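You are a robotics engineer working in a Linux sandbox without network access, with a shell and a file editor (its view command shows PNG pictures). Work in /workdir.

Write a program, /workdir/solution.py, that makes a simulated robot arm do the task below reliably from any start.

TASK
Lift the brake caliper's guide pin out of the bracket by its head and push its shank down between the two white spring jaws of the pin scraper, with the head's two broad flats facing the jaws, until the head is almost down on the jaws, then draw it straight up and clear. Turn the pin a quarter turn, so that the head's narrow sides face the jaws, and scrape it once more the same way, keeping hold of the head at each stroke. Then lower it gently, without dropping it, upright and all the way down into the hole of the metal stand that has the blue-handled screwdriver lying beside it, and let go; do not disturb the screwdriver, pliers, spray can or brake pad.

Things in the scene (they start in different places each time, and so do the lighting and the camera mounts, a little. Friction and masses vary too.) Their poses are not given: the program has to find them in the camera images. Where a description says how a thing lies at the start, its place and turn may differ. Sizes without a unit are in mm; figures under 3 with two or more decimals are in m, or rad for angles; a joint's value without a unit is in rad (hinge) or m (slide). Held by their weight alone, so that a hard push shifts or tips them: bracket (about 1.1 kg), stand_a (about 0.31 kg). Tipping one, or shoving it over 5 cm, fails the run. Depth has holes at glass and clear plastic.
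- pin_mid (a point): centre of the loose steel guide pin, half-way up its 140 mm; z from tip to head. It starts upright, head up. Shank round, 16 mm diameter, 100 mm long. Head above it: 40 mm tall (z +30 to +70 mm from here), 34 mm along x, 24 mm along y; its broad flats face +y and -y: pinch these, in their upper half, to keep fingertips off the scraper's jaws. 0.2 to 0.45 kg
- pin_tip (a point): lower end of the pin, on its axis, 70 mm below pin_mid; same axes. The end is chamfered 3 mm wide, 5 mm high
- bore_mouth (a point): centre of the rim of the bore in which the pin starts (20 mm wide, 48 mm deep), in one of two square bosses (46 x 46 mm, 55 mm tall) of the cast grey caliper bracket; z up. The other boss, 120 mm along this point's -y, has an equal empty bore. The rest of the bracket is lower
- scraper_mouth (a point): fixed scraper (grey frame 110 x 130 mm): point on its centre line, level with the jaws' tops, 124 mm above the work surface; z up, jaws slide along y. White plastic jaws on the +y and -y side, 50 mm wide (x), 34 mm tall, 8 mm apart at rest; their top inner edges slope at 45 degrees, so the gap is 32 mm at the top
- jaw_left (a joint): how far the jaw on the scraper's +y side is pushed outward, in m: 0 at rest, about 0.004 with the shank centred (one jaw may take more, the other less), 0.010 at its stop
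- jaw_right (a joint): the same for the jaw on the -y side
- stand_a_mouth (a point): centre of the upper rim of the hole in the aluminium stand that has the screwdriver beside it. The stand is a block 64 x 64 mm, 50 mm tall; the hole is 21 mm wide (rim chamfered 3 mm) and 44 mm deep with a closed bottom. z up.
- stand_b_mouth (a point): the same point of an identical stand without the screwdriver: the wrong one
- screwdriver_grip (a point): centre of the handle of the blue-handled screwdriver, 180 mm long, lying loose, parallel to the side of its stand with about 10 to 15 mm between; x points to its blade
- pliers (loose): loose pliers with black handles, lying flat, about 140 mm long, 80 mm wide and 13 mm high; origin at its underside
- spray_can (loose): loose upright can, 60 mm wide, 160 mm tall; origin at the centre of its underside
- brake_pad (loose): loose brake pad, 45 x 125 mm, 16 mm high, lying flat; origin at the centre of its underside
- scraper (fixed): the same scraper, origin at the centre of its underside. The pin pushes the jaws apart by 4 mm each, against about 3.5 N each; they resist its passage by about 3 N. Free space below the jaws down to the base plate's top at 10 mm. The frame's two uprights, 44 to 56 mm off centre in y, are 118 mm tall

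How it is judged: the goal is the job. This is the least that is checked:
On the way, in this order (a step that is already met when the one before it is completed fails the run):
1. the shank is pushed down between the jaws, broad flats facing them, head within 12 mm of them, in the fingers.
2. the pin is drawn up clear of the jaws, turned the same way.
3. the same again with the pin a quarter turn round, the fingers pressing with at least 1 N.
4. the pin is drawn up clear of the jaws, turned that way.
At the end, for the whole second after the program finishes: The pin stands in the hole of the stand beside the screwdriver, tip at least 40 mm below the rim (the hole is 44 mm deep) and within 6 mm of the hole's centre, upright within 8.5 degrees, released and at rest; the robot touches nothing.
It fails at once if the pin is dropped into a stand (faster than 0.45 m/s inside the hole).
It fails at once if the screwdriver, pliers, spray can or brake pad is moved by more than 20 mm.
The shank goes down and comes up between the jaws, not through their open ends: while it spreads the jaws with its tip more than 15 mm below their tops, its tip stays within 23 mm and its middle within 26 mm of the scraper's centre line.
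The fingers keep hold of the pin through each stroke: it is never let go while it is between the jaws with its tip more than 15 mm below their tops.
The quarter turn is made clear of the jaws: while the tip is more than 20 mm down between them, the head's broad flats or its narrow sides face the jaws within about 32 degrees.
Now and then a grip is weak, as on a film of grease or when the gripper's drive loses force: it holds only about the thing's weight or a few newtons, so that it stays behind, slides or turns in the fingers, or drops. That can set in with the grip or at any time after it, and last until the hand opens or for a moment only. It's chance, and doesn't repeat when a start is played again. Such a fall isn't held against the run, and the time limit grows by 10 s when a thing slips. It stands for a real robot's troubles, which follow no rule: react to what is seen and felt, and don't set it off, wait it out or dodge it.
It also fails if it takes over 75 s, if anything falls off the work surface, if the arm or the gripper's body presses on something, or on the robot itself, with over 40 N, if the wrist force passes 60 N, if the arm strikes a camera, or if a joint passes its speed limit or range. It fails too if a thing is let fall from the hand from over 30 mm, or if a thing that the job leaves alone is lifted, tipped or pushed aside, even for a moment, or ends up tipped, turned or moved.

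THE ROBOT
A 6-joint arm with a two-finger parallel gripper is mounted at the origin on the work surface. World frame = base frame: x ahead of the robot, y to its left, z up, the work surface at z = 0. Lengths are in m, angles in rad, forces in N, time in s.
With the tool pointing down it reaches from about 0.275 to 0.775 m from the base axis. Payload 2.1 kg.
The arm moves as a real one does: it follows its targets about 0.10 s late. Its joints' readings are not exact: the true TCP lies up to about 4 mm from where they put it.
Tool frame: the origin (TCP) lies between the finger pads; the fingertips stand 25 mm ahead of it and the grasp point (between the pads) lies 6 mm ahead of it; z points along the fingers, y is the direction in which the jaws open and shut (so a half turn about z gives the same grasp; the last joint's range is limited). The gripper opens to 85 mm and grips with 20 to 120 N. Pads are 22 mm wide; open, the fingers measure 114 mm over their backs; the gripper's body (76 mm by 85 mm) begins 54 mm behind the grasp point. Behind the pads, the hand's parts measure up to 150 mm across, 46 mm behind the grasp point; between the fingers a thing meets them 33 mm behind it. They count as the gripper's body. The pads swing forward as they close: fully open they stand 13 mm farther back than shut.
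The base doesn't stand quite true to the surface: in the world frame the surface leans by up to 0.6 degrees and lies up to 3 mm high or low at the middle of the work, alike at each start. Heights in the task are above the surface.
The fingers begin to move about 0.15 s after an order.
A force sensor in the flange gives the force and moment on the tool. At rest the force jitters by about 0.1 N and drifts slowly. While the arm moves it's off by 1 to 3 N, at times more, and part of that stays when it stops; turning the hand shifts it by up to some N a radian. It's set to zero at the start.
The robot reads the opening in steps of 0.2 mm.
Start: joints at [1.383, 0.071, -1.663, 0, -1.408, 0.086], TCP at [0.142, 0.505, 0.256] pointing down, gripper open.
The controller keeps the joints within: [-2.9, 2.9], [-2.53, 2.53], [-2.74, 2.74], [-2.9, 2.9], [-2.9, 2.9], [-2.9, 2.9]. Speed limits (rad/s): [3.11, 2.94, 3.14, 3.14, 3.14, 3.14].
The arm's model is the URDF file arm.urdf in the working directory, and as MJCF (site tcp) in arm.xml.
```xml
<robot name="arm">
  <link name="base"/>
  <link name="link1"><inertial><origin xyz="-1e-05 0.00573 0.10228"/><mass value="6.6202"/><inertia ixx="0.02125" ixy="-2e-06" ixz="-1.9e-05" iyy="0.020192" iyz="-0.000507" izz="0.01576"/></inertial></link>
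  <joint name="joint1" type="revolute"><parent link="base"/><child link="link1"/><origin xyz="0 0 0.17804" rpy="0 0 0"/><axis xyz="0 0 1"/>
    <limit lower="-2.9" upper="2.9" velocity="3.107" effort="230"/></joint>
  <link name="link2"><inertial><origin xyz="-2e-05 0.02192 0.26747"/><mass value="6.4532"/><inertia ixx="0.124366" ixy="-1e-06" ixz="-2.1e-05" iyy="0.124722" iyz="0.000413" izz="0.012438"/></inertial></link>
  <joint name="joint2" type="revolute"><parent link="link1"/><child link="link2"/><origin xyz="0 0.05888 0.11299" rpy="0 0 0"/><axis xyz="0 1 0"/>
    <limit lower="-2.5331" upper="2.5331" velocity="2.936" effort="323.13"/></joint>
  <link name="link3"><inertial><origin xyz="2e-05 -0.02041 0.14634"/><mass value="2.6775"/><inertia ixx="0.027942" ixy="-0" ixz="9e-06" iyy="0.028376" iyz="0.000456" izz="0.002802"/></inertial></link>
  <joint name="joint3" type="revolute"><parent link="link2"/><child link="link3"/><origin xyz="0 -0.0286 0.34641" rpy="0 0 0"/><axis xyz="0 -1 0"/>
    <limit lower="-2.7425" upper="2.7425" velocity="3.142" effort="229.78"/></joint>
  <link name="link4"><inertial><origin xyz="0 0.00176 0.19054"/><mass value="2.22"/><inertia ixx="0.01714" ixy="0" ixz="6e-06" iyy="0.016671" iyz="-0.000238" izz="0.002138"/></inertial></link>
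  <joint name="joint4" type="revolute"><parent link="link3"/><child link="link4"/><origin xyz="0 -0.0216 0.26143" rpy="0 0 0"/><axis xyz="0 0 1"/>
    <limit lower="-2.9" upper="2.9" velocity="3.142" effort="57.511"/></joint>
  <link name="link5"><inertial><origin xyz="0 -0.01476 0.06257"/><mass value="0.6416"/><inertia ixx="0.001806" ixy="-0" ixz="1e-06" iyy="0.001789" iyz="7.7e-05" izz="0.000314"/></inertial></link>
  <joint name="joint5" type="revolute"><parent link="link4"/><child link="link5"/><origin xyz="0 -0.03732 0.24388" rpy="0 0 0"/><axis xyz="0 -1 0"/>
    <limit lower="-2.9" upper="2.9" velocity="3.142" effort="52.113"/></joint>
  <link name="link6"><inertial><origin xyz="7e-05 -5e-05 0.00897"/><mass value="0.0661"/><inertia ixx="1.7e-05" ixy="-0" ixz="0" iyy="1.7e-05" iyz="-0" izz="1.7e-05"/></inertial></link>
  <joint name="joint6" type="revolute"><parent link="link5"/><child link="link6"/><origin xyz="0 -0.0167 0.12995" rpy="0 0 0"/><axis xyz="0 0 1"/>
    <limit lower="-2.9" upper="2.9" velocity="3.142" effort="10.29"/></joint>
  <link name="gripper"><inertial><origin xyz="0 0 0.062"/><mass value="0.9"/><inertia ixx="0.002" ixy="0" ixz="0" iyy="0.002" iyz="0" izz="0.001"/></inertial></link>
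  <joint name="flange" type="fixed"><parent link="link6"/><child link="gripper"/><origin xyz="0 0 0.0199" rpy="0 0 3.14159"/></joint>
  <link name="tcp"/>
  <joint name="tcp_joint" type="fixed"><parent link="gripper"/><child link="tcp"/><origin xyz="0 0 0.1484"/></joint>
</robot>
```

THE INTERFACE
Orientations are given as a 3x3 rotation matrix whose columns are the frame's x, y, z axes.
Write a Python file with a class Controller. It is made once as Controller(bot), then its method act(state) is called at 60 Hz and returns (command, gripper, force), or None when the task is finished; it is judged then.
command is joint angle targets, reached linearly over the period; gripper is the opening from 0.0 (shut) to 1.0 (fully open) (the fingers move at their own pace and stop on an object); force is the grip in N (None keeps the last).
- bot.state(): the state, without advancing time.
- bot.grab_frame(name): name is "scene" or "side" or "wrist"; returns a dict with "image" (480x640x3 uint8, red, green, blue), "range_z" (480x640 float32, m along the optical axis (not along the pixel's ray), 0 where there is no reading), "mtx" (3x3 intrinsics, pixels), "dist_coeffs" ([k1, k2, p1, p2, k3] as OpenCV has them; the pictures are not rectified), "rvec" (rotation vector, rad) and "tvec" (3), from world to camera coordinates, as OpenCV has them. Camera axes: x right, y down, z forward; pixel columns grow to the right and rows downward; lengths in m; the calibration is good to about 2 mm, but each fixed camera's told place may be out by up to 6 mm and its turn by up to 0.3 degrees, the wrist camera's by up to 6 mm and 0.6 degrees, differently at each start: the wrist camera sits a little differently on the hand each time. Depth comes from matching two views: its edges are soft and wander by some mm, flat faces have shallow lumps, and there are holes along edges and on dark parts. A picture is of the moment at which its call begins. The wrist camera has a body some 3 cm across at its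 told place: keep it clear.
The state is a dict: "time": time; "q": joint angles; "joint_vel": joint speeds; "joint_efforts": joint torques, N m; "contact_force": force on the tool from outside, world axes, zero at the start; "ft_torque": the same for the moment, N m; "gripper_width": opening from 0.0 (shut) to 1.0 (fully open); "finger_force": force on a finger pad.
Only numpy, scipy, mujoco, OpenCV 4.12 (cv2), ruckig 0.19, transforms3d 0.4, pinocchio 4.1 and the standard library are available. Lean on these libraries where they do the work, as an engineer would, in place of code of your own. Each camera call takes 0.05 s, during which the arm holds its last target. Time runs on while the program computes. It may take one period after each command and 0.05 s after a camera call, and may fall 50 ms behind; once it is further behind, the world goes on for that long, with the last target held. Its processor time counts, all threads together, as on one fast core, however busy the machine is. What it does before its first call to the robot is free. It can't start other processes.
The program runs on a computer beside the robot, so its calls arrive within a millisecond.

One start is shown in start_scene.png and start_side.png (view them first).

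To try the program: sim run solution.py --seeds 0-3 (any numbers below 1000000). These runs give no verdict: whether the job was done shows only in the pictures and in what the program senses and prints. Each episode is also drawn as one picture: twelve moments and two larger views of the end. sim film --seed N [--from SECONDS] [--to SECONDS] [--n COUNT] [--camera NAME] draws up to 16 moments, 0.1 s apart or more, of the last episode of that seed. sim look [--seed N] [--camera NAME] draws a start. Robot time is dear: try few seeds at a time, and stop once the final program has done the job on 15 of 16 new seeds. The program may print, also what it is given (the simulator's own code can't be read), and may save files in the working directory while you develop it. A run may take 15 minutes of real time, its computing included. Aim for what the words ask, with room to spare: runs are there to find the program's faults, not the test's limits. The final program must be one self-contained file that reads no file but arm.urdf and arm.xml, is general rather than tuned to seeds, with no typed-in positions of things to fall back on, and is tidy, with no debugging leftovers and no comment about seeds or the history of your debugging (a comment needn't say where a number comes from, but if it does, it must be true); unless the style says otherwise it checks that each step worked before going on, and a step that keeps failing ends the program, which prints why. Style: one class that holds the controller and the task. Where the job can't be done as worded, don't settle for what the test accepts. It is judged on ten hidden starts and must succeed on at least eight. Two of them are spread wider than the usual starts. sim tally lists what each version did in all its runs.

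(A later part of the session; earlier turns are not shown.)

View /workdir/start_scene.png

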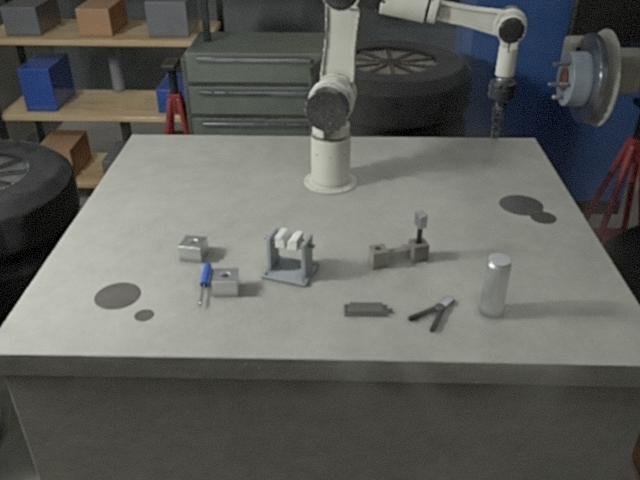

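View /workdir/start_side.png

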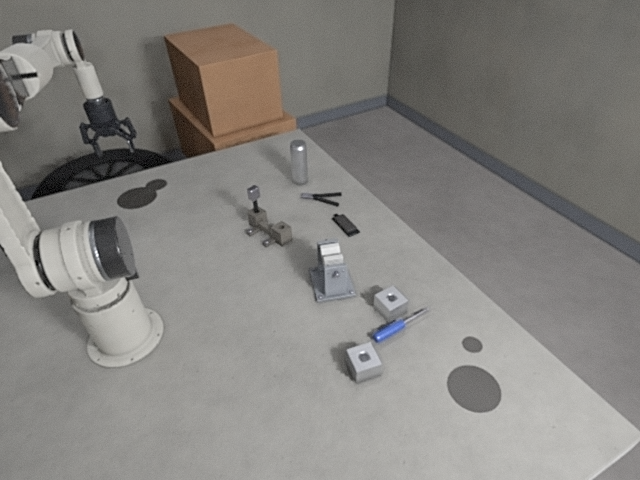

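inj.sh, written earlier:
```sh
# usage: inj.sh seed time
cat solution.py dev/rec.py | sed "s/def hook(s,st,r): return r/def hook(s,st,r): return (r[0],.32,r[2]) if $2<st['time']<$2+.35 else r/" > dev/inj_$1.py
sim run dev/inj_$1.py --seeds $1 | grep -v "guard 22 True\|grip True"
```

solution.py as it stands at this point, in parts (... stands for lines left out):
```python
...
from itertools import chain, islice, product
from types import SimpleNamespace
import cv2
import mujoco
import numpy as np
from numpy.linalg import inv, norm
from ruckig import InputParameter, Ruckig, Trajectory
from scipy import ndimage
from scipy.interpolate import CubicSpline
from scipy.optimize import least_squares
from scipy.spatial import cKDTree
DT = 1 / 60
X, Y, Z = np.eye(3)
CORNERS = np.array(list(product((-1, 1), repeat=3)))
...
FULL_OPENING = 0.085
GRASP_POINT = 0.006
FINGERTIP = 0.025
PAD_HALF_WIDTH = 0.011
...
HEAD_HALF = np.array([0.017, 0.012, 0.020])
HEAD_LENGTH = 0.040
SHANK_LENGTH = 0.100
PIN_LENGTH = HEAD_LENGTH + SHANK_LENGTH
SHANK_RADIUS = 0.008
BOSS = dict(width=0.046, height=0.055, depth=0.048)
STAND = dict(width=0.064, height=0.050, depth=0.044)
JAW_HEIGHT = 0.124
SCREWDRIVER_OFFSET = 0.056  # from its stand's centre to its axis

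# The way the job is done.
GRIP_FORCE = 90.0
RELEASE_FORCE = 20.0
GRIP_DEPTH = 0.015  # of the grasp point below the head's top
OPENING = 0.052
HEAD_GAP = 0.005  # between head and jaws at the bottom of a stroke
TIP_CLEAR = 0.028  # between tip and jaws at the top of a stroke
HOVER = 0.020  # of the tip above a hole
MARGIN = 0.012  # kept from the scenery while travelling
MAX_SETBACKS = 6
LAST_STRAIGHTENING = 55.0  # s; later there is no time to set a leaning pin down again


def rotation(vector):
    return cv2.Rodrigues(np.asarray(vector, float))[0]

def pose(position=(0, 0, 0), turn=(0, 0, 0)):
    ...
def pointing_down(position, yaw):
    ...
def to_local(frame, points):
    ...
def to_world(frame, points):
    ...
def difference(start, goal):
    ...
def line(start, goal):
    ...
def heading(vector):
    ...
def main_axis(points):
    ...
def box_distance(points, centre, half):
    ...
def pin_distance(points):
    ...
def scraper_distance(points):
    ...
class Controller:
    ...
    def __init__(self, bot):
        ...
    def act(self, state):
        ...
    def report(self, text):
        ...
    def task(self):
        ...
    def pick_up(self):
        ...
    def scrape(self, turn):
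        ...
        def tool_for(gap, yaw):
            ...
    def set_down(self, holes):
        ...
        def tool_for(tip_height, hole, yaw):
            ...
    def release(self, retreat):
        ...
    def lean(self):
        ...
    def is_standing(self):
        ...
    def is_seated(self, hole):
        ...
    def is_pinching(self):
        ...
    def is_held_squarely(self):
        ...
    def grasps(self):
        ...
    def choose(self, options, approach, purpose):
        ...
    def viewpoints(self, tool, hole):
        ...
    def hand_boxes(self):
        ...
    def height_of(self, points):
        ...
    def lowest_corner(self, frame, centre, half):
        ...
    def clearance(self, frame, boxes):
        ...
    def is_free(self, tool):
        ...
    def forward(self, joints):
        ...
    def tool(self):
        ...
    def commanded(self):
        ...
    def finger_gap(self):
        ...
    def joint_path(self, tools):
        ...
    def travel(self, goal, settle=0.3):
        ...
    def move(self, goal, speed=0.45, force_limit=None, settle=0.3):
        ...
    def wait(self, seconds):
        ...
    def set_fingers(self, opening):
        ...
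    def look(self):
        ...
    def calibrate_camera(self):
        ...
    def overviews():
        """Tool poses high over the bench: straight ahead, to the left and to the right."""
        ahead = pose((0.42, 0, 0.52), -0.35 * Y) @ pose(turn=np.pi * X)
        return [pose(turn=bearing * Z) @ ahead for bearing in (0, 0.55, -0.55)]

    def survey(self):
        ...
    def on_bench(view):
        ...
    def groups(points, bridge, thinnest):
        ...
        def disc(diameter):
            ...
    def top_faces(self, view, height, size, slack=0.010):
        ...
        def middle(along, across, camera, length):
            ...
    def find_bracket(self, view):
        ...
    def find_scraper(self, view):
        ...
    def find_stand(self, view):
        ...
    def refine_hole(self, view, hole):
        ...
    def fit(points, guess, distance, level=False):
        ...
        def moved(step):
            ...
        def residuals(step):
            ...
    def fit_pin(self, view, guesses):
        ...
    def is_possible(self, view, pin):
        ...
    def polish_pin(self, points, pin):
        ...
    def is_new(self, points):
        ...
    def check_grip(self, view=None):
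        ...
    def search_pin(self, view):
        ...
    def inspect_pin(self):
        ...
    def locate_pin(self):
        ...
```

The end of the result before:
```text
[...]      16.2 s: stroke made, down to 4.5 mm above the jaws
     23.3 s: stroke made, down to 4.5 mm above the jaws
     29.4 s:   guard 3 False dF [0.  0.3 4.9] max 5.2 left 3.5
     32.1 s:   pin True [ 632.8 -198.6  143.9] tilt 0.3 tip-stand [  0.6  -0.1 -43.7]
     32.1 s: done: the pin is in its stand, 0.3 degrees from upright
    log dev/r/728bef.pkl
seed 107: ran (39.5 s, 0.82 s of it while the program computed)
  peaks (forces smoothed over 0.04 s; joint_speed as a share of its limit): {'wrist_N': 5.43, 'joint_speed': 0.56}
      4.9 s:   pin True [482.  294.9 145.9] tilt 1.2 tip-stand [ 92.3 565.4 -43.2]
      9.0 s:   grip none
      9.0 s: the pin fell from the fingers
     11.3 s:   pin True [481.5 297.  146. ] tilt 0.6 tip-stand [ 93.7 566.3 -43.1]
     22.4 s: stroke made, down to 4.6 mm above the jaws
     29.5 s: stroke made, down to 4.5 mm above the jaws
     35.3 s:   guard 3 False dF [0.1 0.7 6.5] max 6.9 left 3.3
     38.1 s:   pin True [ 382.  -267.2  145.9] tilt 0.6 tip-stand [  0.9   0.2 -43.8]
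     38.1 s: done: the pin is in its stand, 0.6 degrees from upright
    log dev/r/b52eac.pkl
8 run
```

```bash
cd /workdir; sed -n 115,420p solution.py; tail -45 solution.py; awk 'length>120' solution.py; wc -l solution.py
```

```bash
cd /workdir; cp $(ls -t pics/film_*_107.png | head -1) m.png
```

View /workdir/m.png

```text
def scraper_distance(points):
    points = np.c_[points[:, 0], np.abs(points[:, 1]), points[:, 2]]
    jaw = box_distance(points, (0, 0.017, -0.017), (0.025, 0.013, 0.017))
    slope = (points[:, 2] + 0.016 - points[:, 1]) / np.sqrt(2)
    upright = box_distance(points, (0, 0.050, -0.060), (0.030, 0.006, 0.054))
    return np.minimum(np.maximum(jaw, slope), upright)


class Controller:
    """Each step is a generator that yields once per control period."""

    def __init__(self, bot):
        cv2.setNumThreads(1)
        self.model = mujoco.MjModel.from_xml_path("arm.xml")
        self.data = mujoco.MjData(self.model)
        self.bot = bot
        self.state = bot.state()
        self.target = np.array(self.state["q"])
        self.opening = FULL_OPENING
        self.force = GRIP_FORCE
        self.rays = None
        self.camera_error = np.zeros(3)  # told place less true place, in the tool frame
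        self.camera = None  # its true pose in the tool frame
        self.surface = np.zeros(3)  # z = surface . (x, y, 1), as last seen
        self.scenery = np.empty((0, 3))  # points on everything but the surface and the pin
        self.solids = None  # search tree of the scenery, filled down to the surface
        self.scraper = None
        self.stand = None
        self.bores = []
        self.pin = None  # where it was last seen
        self.grip = None  # the pin's pose in the tool frame while it is held
        self.steps = self.task()

    def act(self, state):
        self.state = state
        try:
            next(self.steps)
        except StopIteration:
            return None
        except RuntimeError as reason:
            self.report(f"giving up: {reason}")
            return None
        return self.target, self.opening / FULL_OPENING, self.force

    def report(self, text):
        print(f"{self.state['time']:5.1f} s: {text}")

    # ------------------------------------------------------------------ the task
    # A step returns None if it worked, and otherwise what went wrong.

    def task(self):
        yield from self.calibrate_camera()
        yield from self.survey()
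        strokes = setbacks = 0
        while True:
            if self.grip is None:
                yield from self.locate_pin()
                if strokes == 2 and self.is_seated(self.stand):
                    if self.lean() < 5 or self.state["time"] > LAST_STRAIGHTENING:
                        self.report(f"done: the pin is in its stand, {self.lean():.1f} degrees from upright")
                        return
                    self.report("the pin leans in its stand: setting it down again")
                trouble = yield from self.pick_up()
            elif strokes == 2:
                trouble = yield from self.set_down([self.stand])
            elif not (self.is_pinching() and self.is_held_squarely()):
                self.report("the grip is weak, shallow or askew: setting the pin down to grip it anew")
                trouble = yield from self.set_down([self.stand, *self.bores])
            else:
                trouble = yield from self.scrape(strokes * np.pi / 2)
                strokes += trouble is None
            if trouble:
                setbacks += 1
                if setbacks > MAX_SETBACKS:
                    raise RuntimeError(f"too many setbacks, the last being that {trouble}")
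                self.report(trouble)

    def pick_up(self):
        """Grip the head and lift the pin clear of whatever it stands in or lies on."""
        out = -self.pin[:3, 2] if self.is_standing() else Z
        grasp = self.choose(self.grasps(), 0.04 * out, "grip the pin's head")
        self.opening = OPENING
        yield from self.travel(pose(0.04 * out) @ grasp, settle=0.1)
        if not (yield from self.move(grasp, 0.06, force_limit=10)):
            yield from self.move(pose(0.05 * out) @ grasp)
            return "the hand met something on its way to the pin"
        yield from self.set_fingers(0)
        if not 0.019 < self.finger_gap() < 0.038:
            yield from self.release(0.05 * out)
            return "the fingers did not close on the head"
        self.grip = inv(self.tool()) @ self.pin
        self.check_grip()
        resting = self.pin
        if self.is_pinching():
            yield from self.move(pose(0.015 * out) @ grasp, 0.06)
        if not (self.check_grip() and self.is_pinching()):
            risen = max((self.pin - resting)[:3, 3] @ out, 0)
            yield from self.move(pose(-risen * out) @ self.commanded(), 0.015, force_limit=4, settle=0)
            yield from self.release(0.05 * out)
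            return "the grip was weak or the pin slipped as it was lifted"
        tip = to_world(self.pin, PIN_LENGTH * Z)
        around = self.scenery[norm(self.scenery[:, :2] - tip[:2], axis=1) < 0.04]
        rise = around[:, 2].max(initial=tip[2]) - tip[2] + HOVER
        yield from self.move(pose(rise * out / out[2]) @ self.commanded(), 0.15)
        self.check_grip()
        return "the pin fell from the fingers" if self.grip is None else None

    def scrape(self, turn):
        """One stroke down and up between the jaws, with the pin turned so far from the scraper."""
        def tool_for(gap, yaw):
            pin = self.scraper @ pointing_down((gap + HEAD_LENGTH) * Z, yaw)
            return pin @ inv(self.grip)

        high = SHANK_LENGTH + TIP_CLEAR
        options = [(tool_for(HEAD_GAP, yaw), 0, yaw) for yaw in (turn, turn + np.pi)]
        yaw = self.choose(options, (high - HEAD_GAP) * Z, "reach the scraper")
        yield from self.travel(tool_for(high, yaw))
        view = self.look()
        if not (self.check_grip(view) and self.is_pinching()):
            return "the grip gave way before the stroke"
        self.scraper = self.fit(view.points, self.scraper, scraper_distance, level=True)
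        top = tool_for(high, yaw)
        yield from self.move(top, settle=0.1)
        stages = ((SHANK_LENGTH - 0.006, 0.07, 0), (SHANK_LENGTH - 0.018, 0.018, 0), (HEAD_GAP, 0.07, 0.3))
        for gap, speed, settle in stages:  # slowly while the tip wedges the jaws apart
            pushed = yield from self.move(tool_for(gap, yaw), speed, force_limit=22, settle=settle)
            if not pushed:
                break
        self.check_grip()
        gap = to_local(self.scraper, to_world(self.pin, HEAD_LENGTH * Z))[2]
        yield from self.move(top, 0.09)
        self.check_grip()
        if self.grip is None:
            return "the pin slipped out of the fingers during the stroke"
        sag = TIP_CLEAR - to_local(self.scraper, to_world(self.pin, PIN_LENGTH * Z))[2]
        if sag > 0.002:
            yield from self.move(pose(sag * Z) @ top, 0.09)
        if not pushed or gap > 0.009:
            return f"the stroke ended with the head {gap * 1000:.0f} mm above the jaws"
        self.report(f"stroke made, down to {gap * 1000:.1f} mm above the jaws")
        return None

    def set_down(self, holes):
        """Lower the pin to the bottom of the handiest of these holes and let go."""
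        def tool_for(tip_height, hole, yaw):
            pin = hole.mouth @ pointing_down((tip_height + PIN_LENGTH) * Z, yaw)
            return pin @ inv(self.grip)

        slanted = self.grip[2, 2] < np.cos(np.radians(6))
        options = [(tool_for(-hole.depth, hole, yaw), 2 * (slanted and hole is not self.stand), (hole, yaw))
                   for hole, yaw in product(holes, np.radians(range(0, 360, 30)))]
        hole, yaw = self.choose(options, 0.07 * Z, "set the pin down")
        above = tool_for(HOVER, hole, yaw)
        for viewpoint in islice(chain([] if slanted else [above], self.viewpoints(above, hole)), 4):
            yield from self.travel(viewpoint)
            view = self.look()
            if not self.check_grip(view):
                return "the pin slipped on the way to the hole"
            if self.refine_hole(view, hole):
                break
        else:
            return "the hole is not to be seen"
        above = tool_for(HOVER, hole, yaw)
        yield from self.travel(above, settle=0)
        yield from self.move(tool_for(0.007, hole, yaw), 0.06, settle=0.2)
        if ((yield from self.move(tool_for(-0.008, hole, yaw), 0.02, force_limit=6, settle=0))
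                and (yield from self.move(tool_for(0.004 - hole.depth, hole, yaw), 0.04, force_limit=7))):
            yield from self.move(tool_for(-0.003 - hole.depth, hole, yaw), 0.005, force_limit=3)
        self.check_grip()
        if self.grip is None or not self.is_seated(hole):
            yield from self.move(above, 0.08)
            self.check_grip()
            return "the pin slipped or stuck on its way into the hole"
        yield from self.release(0.07 * Z)
        return None

    def release(self, retreat):
        """Ease the fingers off, so that the pin is not flicked, then open them and move away."""
        self.grip, self.force = None, RELEASE_FORCE
        yield from self.wait(0.3)
        for opening in self.finger_gap() + np.linspace(-0.001, 0.003, 40):
            self.opening = np.clip(opening, 0, FULL_OPENING)
            yield
        yield from self.wait(0.3)
        yield from self.set_fingers(OPENING)
        self.force = GRIP_FORCE
        yield from self.move(pose(retreat) @ self.commanded(), 0.2)

    def lean(self):
        """The pin's angle from upright, in degrees."""
        return np.degrees(np.arccos(np.clip(-self.pin[2, 2], -1, 1)))

    def is_standing(self):
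        return self.lean() < 40

    def is_seated(self, hole):
        """Whether the tip is inside this hole's block and as low as the hole's bottom."""
        tip = to_world(self.pin, PIN_LENGTH * Z)
        inside = norm(tip[:2] - hole.mouth[:2, 3]) < 0.015
        return self.lean() < 8.5 and inside and self.height_of(tip) < hole.height - hole.depth + 0.0025

    def is_pinching(self):
        return self.state["finger_force"] > GRIP_FORCE / 3

    def is_held_squarely(self):
        """Whether the pads are on the upper half of the broad flats, with the pin along the fingers."""
        x, _, depth = to_local(self.grip, GRASP_POINT * Z)
        in_line = self.grip[2, 2] > np.cos(np.radians(6)) and abs(self.grip[1, 1]) > 0.9
        return in_line and abs(x) < 0.008 and 0.004 < depth < HEAD_LENGTH / 2

    # ------------------------------------------------------------------ planning

    def grasps(self):
        """Options for choose(): a standing pin is gripped end-on, a fallen one at a slant."""
        options = []
        if self.is_standing():
            for roll, shallower in product((0, np.pi), np.arange(0, 0.013, 0.002)):
                tool = self.pin @ pose((GRIP_DEPTH - shallower - GRASP_POINT) * Z, roll * Z)
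                options.append((tool, 1000 * shallower, tool))
            return options
        slants = np.radians([35, 45, 55, 70, -35, -45, -55, -70])
        for roll, slant in product(np.radians(range(0, 360, 90)), slants):
            tool = self.pin @ pose(HEAD_LENGTH / 2 * Z, roll * Z) @ pose(turn=-slant * Y) @ pose(-GRASP_POINT * Z)
            lowest = min(self.lowest_corner(tool, *finger) for finger in self.hand_boxes()[:2])
            lift = max(0.003 - lowest, 0)
            if tool[2, 2] < -0.6 and lift < 0.016:
                tool = pose(lift * Z) @ tool
                shank_hidden = slant < 0
                options.append((tool, 8 * abs(abs(slant) - np.pi / 4) + 4 * shank_hidden, tool))
        return options

    def choose(self, options, approach, purpose):
        """The result of the best (tool pose, cost, result) that can be reached from this offset."""
        rated = []
        for tool, cost, result in options:
            path = self.joint_path(line(self.commanded(), pose(approach) @ tool) + [tool])
            if path is None:
                continue
            room = min(self.clearance(pose(s * approach) @ tool, self.hand_boxes()) for s in (0, 0.5, 1, 2))
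            if room > 0.001:
                effort = np.abs(np.diff(path, axis=0)).sum(axis=0) @ (2, 2, 2, 0.5, 0.5, 0.5)
                strain = 0.2 * path[-1, 5] ** 2
                rated.append((cost + effort + strain + 200 * max(0.02 - room, 0), result))
        if not rated:
            raise RuntimeError(f"there is no free way to {purpose}")
        return min(rated, key=lambda option: option[0])[1]

    def viewpoints(self, tool, hole):
        """Shifts of this tool pose, nearest first, from which nothing hides the top of the hole's block."""
        targets = to_world(hole.mouth, 0.6 * hole.width * np.array(list(product((-1, 0, 1), (-1, 0, 1), (0,)))))
        steps = np.linspace(-0.28, 0.28, 15)
        for shift in sorted(product(steps, steps, (0.02, 0.08)), key=norm):
            shifted = pose(shift) @ tool
            x, y, z = to_local(shifted @ self.camera, targets).T
            if np.any(np.abs(x) > self.rays[-30, -30, 0] * z) or np.any(np.abs(y) > self.rays[-30, -30, 1] * z):
                continue
            sight = np.linspace(self.camera[:3, 3], to_local(shifted, targets), 30)[:-4].reshape(-1, 3)
            hidden = (pin_distance(to_local(self.grip, sight)).min() < 0.012
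                      or min(box_distance(sight, *box).min() for box in self.hand_boxes()[:-1]) < 0.005
                      or not self.is_new(to_world(shifted, sight)).all())
            if not hidden and self.is_free(shifted) and self.joint_path(line(self.commanded(), shifted)) is not None:
                yield shifted

    def hand_boxes(self):
        """(centre, half size) of two fingers, linkage, body and wrist, and camera, in the tool frame."""
        inner, outer = HEAD_HALF[1], OPENING / 2 + 0.015  # what a finger sweeps as it closes
        fingers = [((0, side * (outer + inner) / 2, FINGERTIP - 0.020), (PAD_HALF_WIDTH, (outer - inner) / 2, 0.020))
                   for side in (-1, 1)]
        return fingers + [((0, 0, -0.050), (0.020, 0.068, 0.036)),
                          ((0, 0, -0.190), (0.043, 0.043, 0.142)),
                          (self.camera[:3, 3], (0.022, 0.022, 0.022))]

    def height_of(self, points):
        return points[..., 2] - points[..., :2] @ self.surface[:2] - self.surface[2]

    def lowest_corner(self, frame, centre, half):
        return self.height_of(to_world(frame, centre + CORNERS * half)).min()

    def clearance(self, frame, boxes):
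        """Distance of boxes, given in this frame, from the scenery and the surface."""
        points = to_local(frame, self.scenery)
        return min(min(box_distance(points, *box).min(), self.lowest_corner(frame, *box)) for box in boxes)

    def is_free(self, tool):
        pin_box = (PIN_LENGTH / 2 * Z, (*HEAD_HALF[:2], PIN_LENGTH / 2))
        if self.grip is not None and self.clearance(tool @ self.grip, [pin_box]) < MARGIN:
            return False
        return self.clearance(tool, self.hand_boxes()) >= MARGIN

    # ------------------------------------------------------------------ motion

    def forward(self, joints):
        self.data.qpos[:] = joints
        mujoco.mj_kinematics(self.model, self.data)
        tool = pose(self.data.site("tcp").xpos)
        tool[:3, :3] = self.data.site("tcp").xmat.reshape(3, 3)
        return tool

    def tool(self):
        return self.forward(self.state["q"])

    def commanded(self):
        return self.forward(self.target)

    def finger_gap(self):
        return self.state["gripper_width"] * FULL_OPENING
    def search_pin(self, view):
        """Find the pin, standing or lying, among the points that are not on the scenery."""
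        points = view.points[self.on_bench(view)]
        guesses = []
        for group in self.groups(points[self.is_new(points)], 0.022, 0.006)[:3]:
            top = group[group[:, 2] > np.percentile(group[:, 2], 98) - 0.006].mean(axis=0)
            if top[2] > 0.1:
                guesses += [pointing_down(top, yaw) for yaw in np.radians([0, 45, 90, 135])]
            for axis in np.outer((1, -1), main_axis(group)):
                middle = group.mean(axis=0)
                end = middle + np.percentile((group - middle) @ axis, 1) * axis - 0.009 * Z
                lying = pose(end, heading(axis) * Z) @ pose(turn=np.arccos(axis[2]) * Y)
                guesses += [lying, lying @ pose(turn=np.pi / 2 * Z)]
        return self.fit_pin(view, guesses)

    def inspect_pin(self):
        """Look closely at where the pin is thought to be, and return whether it is there."""
        place = self.pin[:3, 3]
        place = np.append(place[:2], max(place[2] + 0.062, 0.19))
        if norm(self.commanded()[:3, 3] - place) > 0.02:
            yaw = heading(self.pin[:3, 0] if self.is_standing() else place)
            tools = [pointing_down(place, yaw + turn) for turn in (0, np.pi)]
            yield from self.travel(self.choose([(tool, 0, tool) for tool in tools], 0 * Z, "look at the pin"))
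        view = self.look()
        pin = self.fit_pin(view, [self.pin, self.pin @ pose(turn=np.pi / 2 * Z)])
        if pin is None:
            pin = self.search_pin(view)
        if pin is not None:
            self.pin = pin
        return pin is not None

    def locate_pin(self):
        """Measure the free pin's pose, searching the bench for it if it has left the fingers unasked."""
        lost, self.opening = self.opening == 0, OPENING
        if not lost and (yield from self.inspect_pin()):
            return
        yield from self.move(pose(0.03 * Z) @ self.commanded())
        for overview in [self.commanded(), *self.overviews()]:
            yield from self.travel(overview)
            pin = self.search_pin(self.look())
            if pin is not None:
                self.pin = pin
                if (yield from self.inspect_pin()):
                    return
        raise RuntimeError("the pin is nowhere to be seen")
805 solution.py
```

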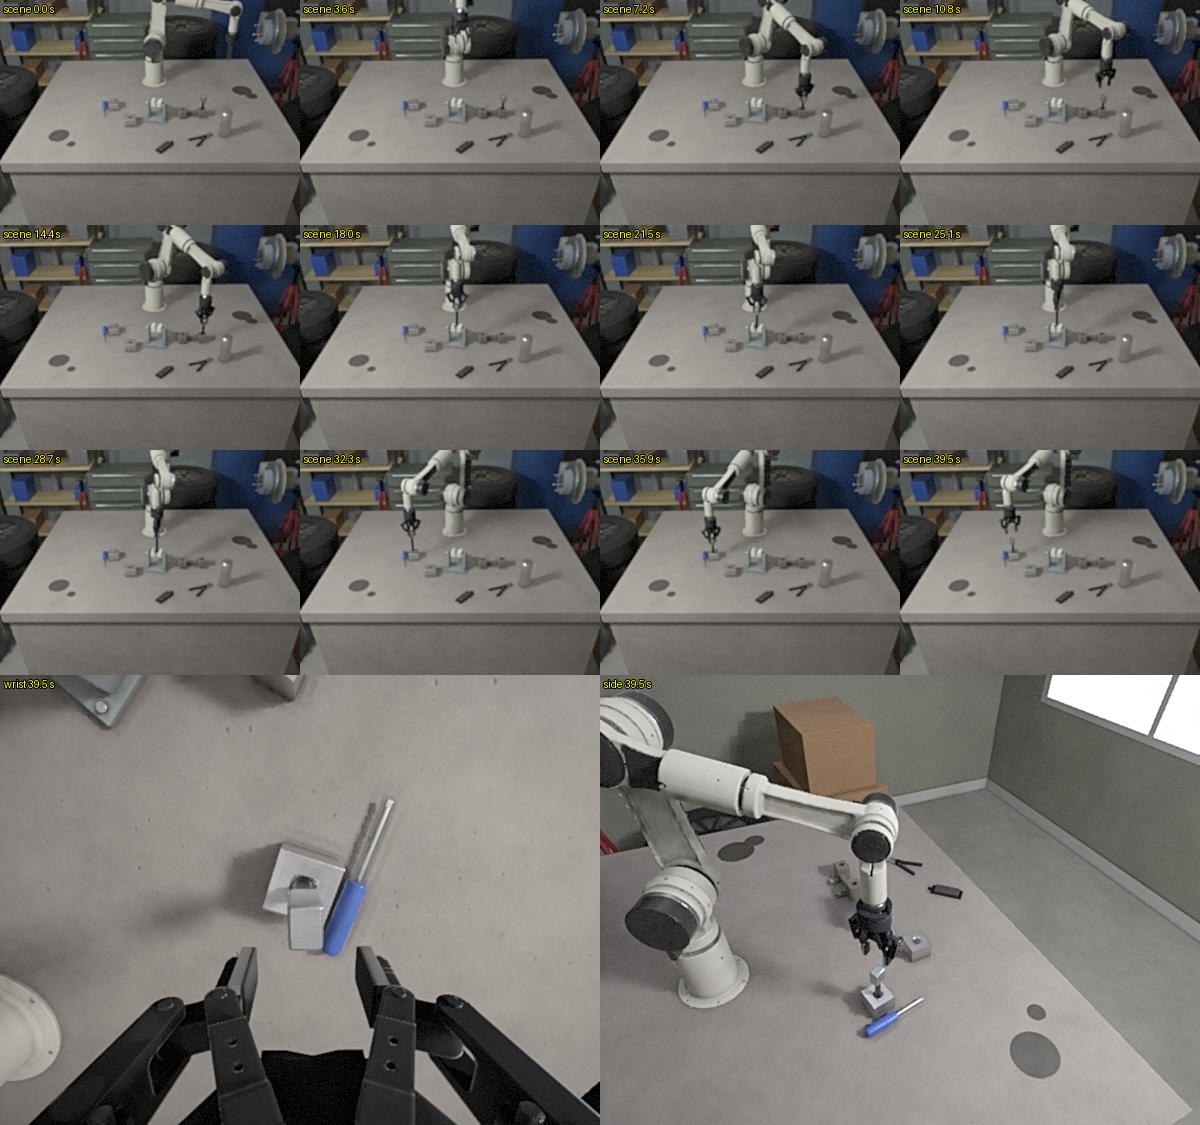

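```bash
cd /workdir; python3 - <<'E'
s=open('solution.py').read()
def rep(a,b,n=1):
    global s
    assert s.count(a)==n,(a,s.count(a))
    s=s.replace(a,b)
rep("        strokes = setbacks = 0\n","        strokes = 0\n")
rep('''                setbacks += 1
                if setbacks > MAX_SETBACKS:
                    raise RuntimeError(f"too many setbacks, the last being that {trouble}")
                self.report(trouble)
''','''                self.note_setback(trouble)

    def note_setback(self, trouble):
        self.setbacks += 1
        if self.setbacks > MAX_SETBACKS:
            raise RuntimeError(f"too many setbacks, the last being that {trouble}")
        self.report(trouble)
''')
rep('self.report("the pin leans in its stand: setting it down again")','self.note_setback("the pin leans in its stand and must be set down again")')
rep('self.report("the grip is weak, shallow or askew: setting the pin down to grip it anew")','self.note_setback("the grip is weak, shallow or askew and must be made anew")')
rep("MAX_SETBACKS = 6","MAX_SETBACKS = 7")
rep("        self.steps = self.task()\n","        self.setbacks = 0\n        self.steps = self.task()\n")
rep("0.019 < self.finger_gap() < 0.038","MIN_HELD_GAP < self.finger_gap() < MAX_HELD_GAP")
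rep("< 0.019","< MIN_HELD_GAP",2)
rep("OPENING = 0.052\n","OPENING = 0.052\nMIN_HELD_GAP, MAX_HELD_GAP = 0.019, 0.038  # between fingers that are on the head\n")
rep("Measure the free pin's pose, searching the bench for it if it has left the fingers unasked.","Measure the free pin's pose; if it left fingers that were ordered shut, search the bench for it.")
open('solution.py','w').write(s)
E
(bash dev/inj.sh 2 14.9; bash dev/inj.sh 4 22.2) | grep -v "drawn\|1 run"
cat solution.py dev/rec.py | sed 's/in (0, 0.55, -0.55)/in (0.55, -0.55, 0)/' > dev/side.py; sim run dev/side.py --seeds 105 | grep -v "guard 22 True\|grip True"
```

```text
seed 2: ran (46.25 s, 0.83 s of it while the program computed)
  peaks (forces smoothed over 0.04 s; joint_speed as a share of its limit): {'wrist_N': 6.64, 'joint_speed': 0.56}
  printed:
      4.9 s:   pin True [536.  257.9 145.3] tilt 0.7 tip-stand [-49.5 583.1 -44. ]
     16.0 s:   grip none
     16.0 s: the pin slipped out of the fingers during the stroke
     18.4 s:   pin True [484.4 -72.3 154.5] tilt 0.9 tip-stand [-101.2  251.4  -34.7]
     28.9 s: stroke made, down to 4.5 mm above the jaws
     36.0 s: stroke made, down to 4.6 mm above the jaws
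     42.0 s:   guard 3 False dF [-0.4  0.1  5. ] max 5.0 left 3.8
     44.8 s:   pin True [ 582.3 -323.1  144.1] tilt 0.7 tip-stand [  0.   -0.4 -43.5]
     44.8 s: done: the pin is in its stand, 0.7 degrees from upright
    log dev/r/c8c575.pkl
seed 4: ran (46.14 s, 0.79 s of it while the program computed)
  peaks (forces smoothed over 0.04 s; joint_speed as a share of its limit): {'wrist_N': 6.55, 'joint_speed': 0.56}
  printed:
      4.9 s:   pin True [533.  265.4 144.9] tilt 0.7 tip-stand [ 99.7 490.9 -44.1]
     16.0 s: stroke made, down to 4.5 mm above the jaws
     23.2 s:   grip none
     23.2 s: the pin slipped out of the fingers during the stroke
     25.6 s:   pin True [690.7   5.  157.4] tilt 0.7 tip-stand [257.3 228.7 -31.6]
     36.1 s: stroke made, down to 4.5 mm above the jaws
     42.0 s:   guard 3 False dF [-0.7  0.2  6.7] max 6.9 left 3.4
     44.7 s:   pin True [ 429.4 -223.5  144.8] tilt 0.6 tip-stand [ -0.2   0.  -43.8]
     44.7 s: done: the pin is in its stand, 0.6 degrees from upright
    log dev/r/8fc8d3.pkl
seed 105: ran (35.76 s, 0.72 s of it while the program computed)
  peaks (forces smoothed over 0.04 s; joint_speed as a share of its limit): {'wrist_N': 5.98, 'joint_speed': 0.57}
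  printed:
      7.0 s:   pin True [490.1 426.9 145.1] tilt 0.6 tip-stand [-98.8 745.2 -43.3]
     18.7 s: stroke made, down to 4.5 mm above the jaws
     25.8 s: stroke made, down to 4.5 mm above the jaws
     31.6 s:   guard 3 False dF [-0.2  0.5  4.7] max 4.9 left 3.5
     34.3 s:   pin True [ 585.8 -316.9  143.7] tilt 0.2 tip-stand [  2.3  -0.5 -43.8]
     34.3 s: done: the pin is in its stand, 0.2 degrees from upright
    log dev/r/70f3bf.pkl
seed 105 drawn, picture: /workdir/pics/film_45_105.png
1 run
```

```bash
cd /workdir; sim run solution.py --seeds 2000-2015 | grep -v "drawn\|printed"; python3 -c "
import cv2,glob,numpy as np
im=[cv2.resize(cv2.imread(glob.glob(f'pics/film_*_{s}.png')[0])[675:],None,fx=.55,fy=.55,interpolation=3) for s in range(2000,2016) if glob.glob(f'pics/film_*_{s}.png')]
print(len(im))
while len(im)%3: im.append(im[0]*0)
cv2.imwrite('m.png',np.vstack([np.hstack(im[i:i+3]) for i in range(0,len(im),3)]))"
```

View /workdir/m.png

```text
seed 2000: ran (33.26 s, 0.42 s of it while the program computed)
  peaks (forces smoothed over 0.04 s; joint_speed as a share of its limit): {'wrist_N': 6.25, 'joint_speed': 0.56}
     16.1 s: stroke made, down to 4.5 mm above the jaws
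     23.2 s: stroke made, down to 4.5 mm above the jaws
     31.9 s: done: the pin is in its stand, 0.2 degrees from upright
seed 2001: ran (33.04 s, 0.39 s of it while the program computed)
  peaks (forces smoothed over 0.04 s; joint_speed as a share of its limit): {'wrist_N': 6.58, 'joint_speed': 0.56}
     16.0 s: stroke made, down to 4.5 mm above the jaws
     23.1 s: stroke made, down to 4.6 mm above the jaws
     31.7 s: done: the pin is in its stand, 0.6 degrees from upright
seed 2002: ran (33.42 s, 0.49 s of it while the program computed)
  peaks (forces smoothed over 0.04 s; joint_speed as a share of its limit): {'wrist_N': 5.09, 'joint_speed': 0.56}
     16.4 s: stroke made, down to 4.4 mm above the jaws
     23.5 s: stroke made, down to 4.5 mm above the jaws
     32.1 s: done: the pin is in its stand, 0.7 degrees from upright
seed 2003: ran (33.34 s, 0.76 s of it while the program computed)
  peaks (forces smoothed over 0.04 s; joint_speed as a share of its limit): {'wrist_N': 5.68, 'joint_speed': 0.56}
     16.4 s: stroke made, down to 4.6 mm above the jaws
     23.5 s: stroke made, down to 4.6 mm above the jaws
     32.0 s: done: the pin is in its stand, 0.3 degrees from upright
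seed 2004: ran (33.8 s, 0.43 s of it while the program computed)
  peaks (forces smoothed over 0.04 s; joint_speed as a share of its limit): {'wrist_N': 5.96, 'joint_speed': 0.56}
     16.2 s: stroke made, down to 4.5 mm above the jaws
     23.3 s: stroke made, down to 4.5 mm above the jaws
     32.5 s: done: the pin is in its stand, 0.1 degrees from upright
seed 2005: ran (33.32 s, 0.42 s of it while the program computed)
  peaks (forces smoothed over 0.04 s; joint_speed as a share of its limit): {'wrist_N': 5.44, 'joint_speed': 0.56}
     16.0 s: stroke made, down to 4.7 mm above the jaws
     23.1 s: stroke made, down to 4.6 mm above the jaws
     32.0 s: done: the pin is in its stand, 0.4 degrees from upright
seed 2006: ran (33.22 s, 0.45 s of it while the program computed)
  peaks (forces smoothed over 0.04 s; joint_speed as a share of its limit): {'wrist_N': 5.52, 'joint_speed': 0.56}
     16.1 s: stroke made, down to 4.5 mm above the jaws
     23.1 s: stroke made, down to 4.5 mm above the jaws
     31.9 s: done: the pin is in its stand, 0.9 degrees from upright
seed 2007: ran (33.51 s, 0.41 s of it while the program computed)
  peaks (forces smoothed over 0.04 s; joint_speed as a share of its limit): {'wrist_N': 5.63, 'joint_speed': 0.56}
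     16.2 s: stroke made, down to 4.5 mm above the jaws
     23.3 s: stroke made, down to 4.6 mm above the jaws
     32.2 s: done: the pin is in its stand, 0.7 degrees from upright
seed 2008: ran (32.92 s, 0.37 s of it while the program computed)
  peaks (forces smoothed over 0.04 s; joint_speed as a share of its limit): {'wrist_N': 6.43, 'joint_speed': 0.56}
     15.8 s: stroke made, down to 4.5 mm above the jaws
     22.9 s: stroke made, down to 4.5 mm above the jaws
     31.6 s: done: the pin is in its stand, 0.3 degrees from upright
seed 2009: ran (33.36 s, 0.51 s of it while the program computed)
  peaks (forces smoothed over 0.04 s; joint_speed as a share of its limit): {'wrist_N': 5.88, 'joint_speed': 0.56}
     16.2 s: stroke made, down to 4.6 mm above the jaws
     23.4 s: stroke made, down to 4.4 mm above the jaws
     32.0 s: done: the pin is in its stand, 1.1 degrees from upright
seed 2010: ran (33.79 s, 0.44 s of it while the program computed)
  peaks (forces smoothed over 0.04 s; joint_speed as a share of its limit): {'wrist_N': 5.87, 'joint_speed': 0.56}
     16.6 s: stroke made, down to 4.5 mm above the jaws
     23.7 s: stroke made, down to 4.4 mm above the jaws
     32.4 s: done: the pin is in its stand, 0.0 degrees from upright
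seed 2011: ran (32.83 s, 0.53 s of it while the program computed)
  peaks (forces smoothed over 0.04 s; joint_speed as a share of its limit): {'wrist_N': 5.12, 'joint_speed': 0.56}
     16.1 s: stroke made, down to 4.6 mm above the jaws
     23.1 s: stroke made, down to 4.6 mm above the jaws
     31.5 s: done: the pin is in its stand, 1.3 degrees from upright
seed 2012: ran (33.52 s, 0.42 s of it while the program computed)
  peaks (forces smoothed over 0.04 s; joint_speed as a share of its limit): {'wrist_N': 5.08, 'joint_speed': 0.56}
     16.3 s: stroke made, down to 4.5 mm above the jaws
     23.4 s: stroke made, down to 4.6 mm above the jaws
     32.2 s: done: the pin is in its stand, 0.4 degrees from upright
seed 2013: ran (33.3 s, 0.42 s of it while the program computed)
  peaks (forces smoothed over 0.04 s; joint_speed as a share of its limit): {'wrist_N': 5.55, 'joint_speed': 0.55}
     15.9 s: stroke made, down to 4.4 mm above the jaws
     23.1 s: stroke made, down to 4.5 mm above the jaws
     31.9 s: done: the pin is in its stand, 0.8 degrees from upright
seed 2014: ran (33.62 s, 0.43 s of it while the program computed)
  peaks (forces smoothed over 0.04 s; joint_speed as a share of its limit): {'wrist_N': 6.19, 'joint_speed': 0.56}
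     16.4 s: stroke made, down to 4.5 mm above the jaws
     23.4 s: stroke made, down to 4.5 mm above the jaws
     32.3 s: done: the pin is in its stand, 0.9 degrees from upright
seed 2015: ran (33.11 s, 0.44 s of it while the program computed)
  peaks (forces smoothed over 0.04 s; joint_speed as a share of its limit): {'wrist_N': 6.44, 'joint_speed': 0.56}
     15.9 s: stroke made, down to 4.5 mm above the jaws
     23.1 s: stroke made, down to 4.6 mm above the jaws
     31.8 s: done: the pin is in its stand, 0.4 degrees from upright
16 run
16
```

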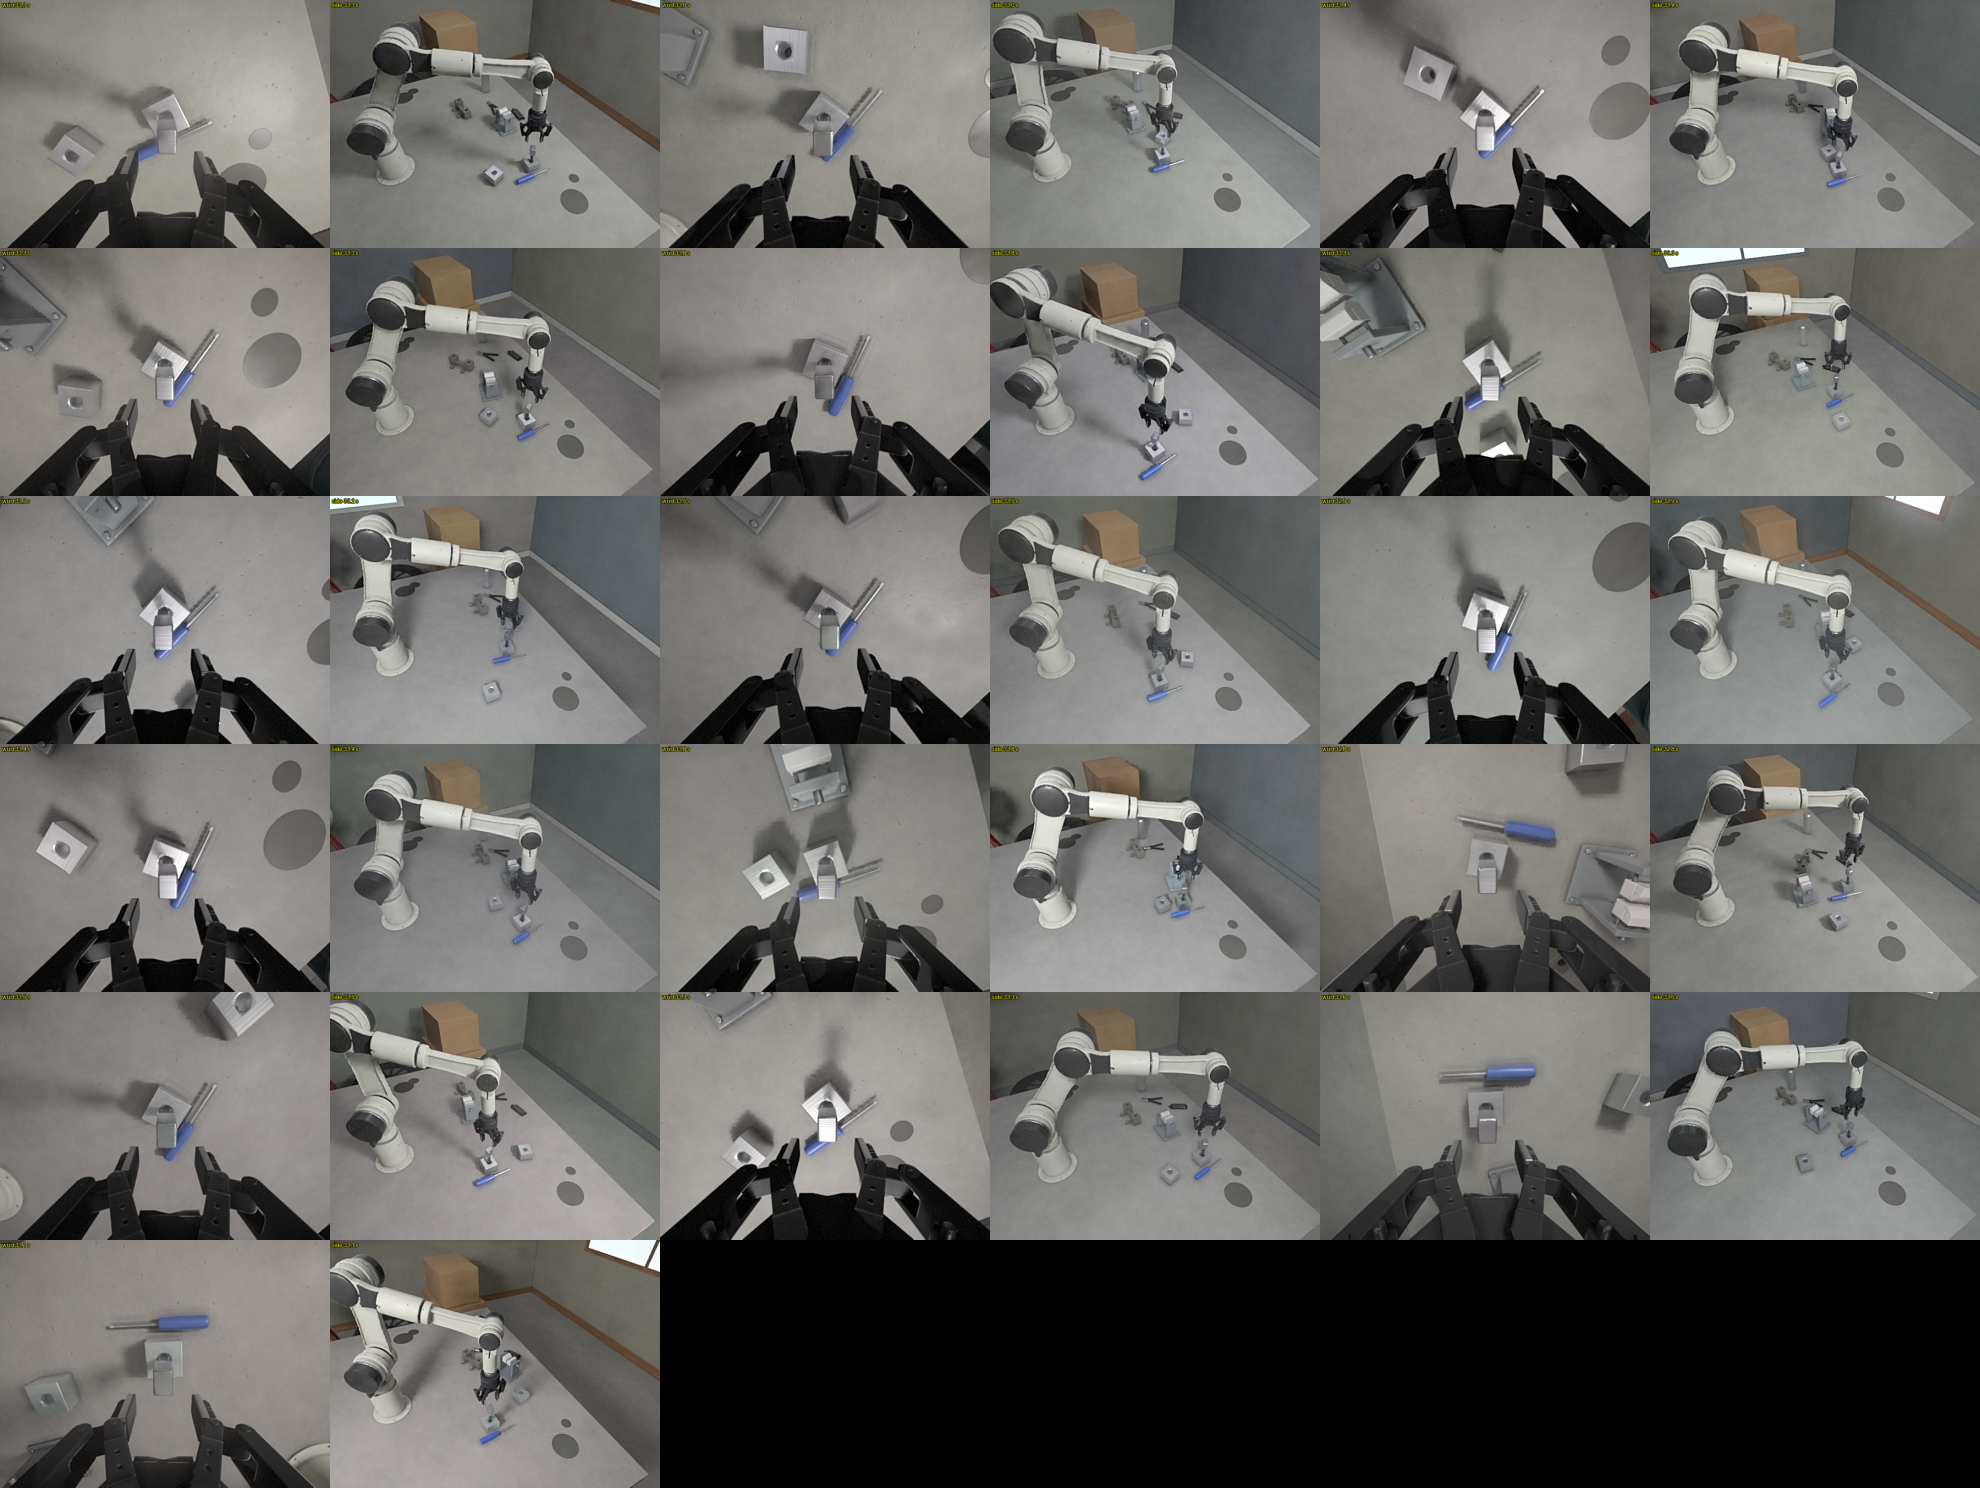

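```bash
cd /workdir; sim tally | tail -40; rm -rf dev/r dev/*.pkl m.png m2.png __pycache__; grep -n -i "seed\|debug\|open(" solution.py; ls
```

```text
versions 1-10: 27 runs
version 11, dev/inj_5.py: 1 runs, on seeds 5; peak wrist force 21 N, highest fall 20 mm, largest shift of a thing to be left alone 0 mm
version 12, dev/inj_6.py: 1 runs, on seeds 6; peak wrist force 6 N, highest fall 76 mm, largest shift of a thing to be left alone 0 mm
version 13, dev/inj_7.py: 1 runs, on seeds 7; peak wrist force 9 N, highest fall 68 mm, largest shift of a thing to be left alone 0 mm
version 14, dev/inj_6.py: 1 runs, on seeds 6; peak wrist force 6 N, highest fall 71 mm, largest shift of a thing to be left alone 0 mm
version 15, dev/inj_7.py: 1 runs, on seeds 7; peak wrist force 7 N, highest fall 77 mm, largest shift of a thing to be left alone 0 mm
version 16, dev/inj_8.py: 1 runs, on seeds 8; peak wrist force 6 N, highest fall 65 mm, largest shift of a thing to be left alone 0 mm
version 17, dev/inj_2.py: 1 runs, on seeds 2; peak wrist force 6 N, highest fall 26 mm, largest shift of a thing to be left alone 0 mm
version 18, dev/run.py: 8 runs, on seeds 100-107; peak wrist force 7 N, highest fall 6 mm, largest shift of a thing to be left alone 0 mm
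version 19, dev/inj_2.py: 1 runs, on seeds 2; peak wrist force 7 N, highest fall 29 mm, largest shift of a thing to be left alone 0 mm
version 20, dev/inj_4.py: 1 runs, on seeds 4; peak wrist force 6 N, highest fall 36 mm, largest shift of a thing to be left alone 0 mm
version 21, dev/side.py: 1 runs, on seeds 105; peak wrist force 6 N, highest fall 0 mm, largest shift of a thing to be left alone 0 mm
version 22, solution.py as it stands: 16 runs, on seeds 2000-2015; peak wrist force 7 N, highest fall 0 mm, largest shift of a thing to be left alone 0 mm
arm.urdf
arm.xml
dev
pics
solution.py
start_scene.png
start_side.png
```

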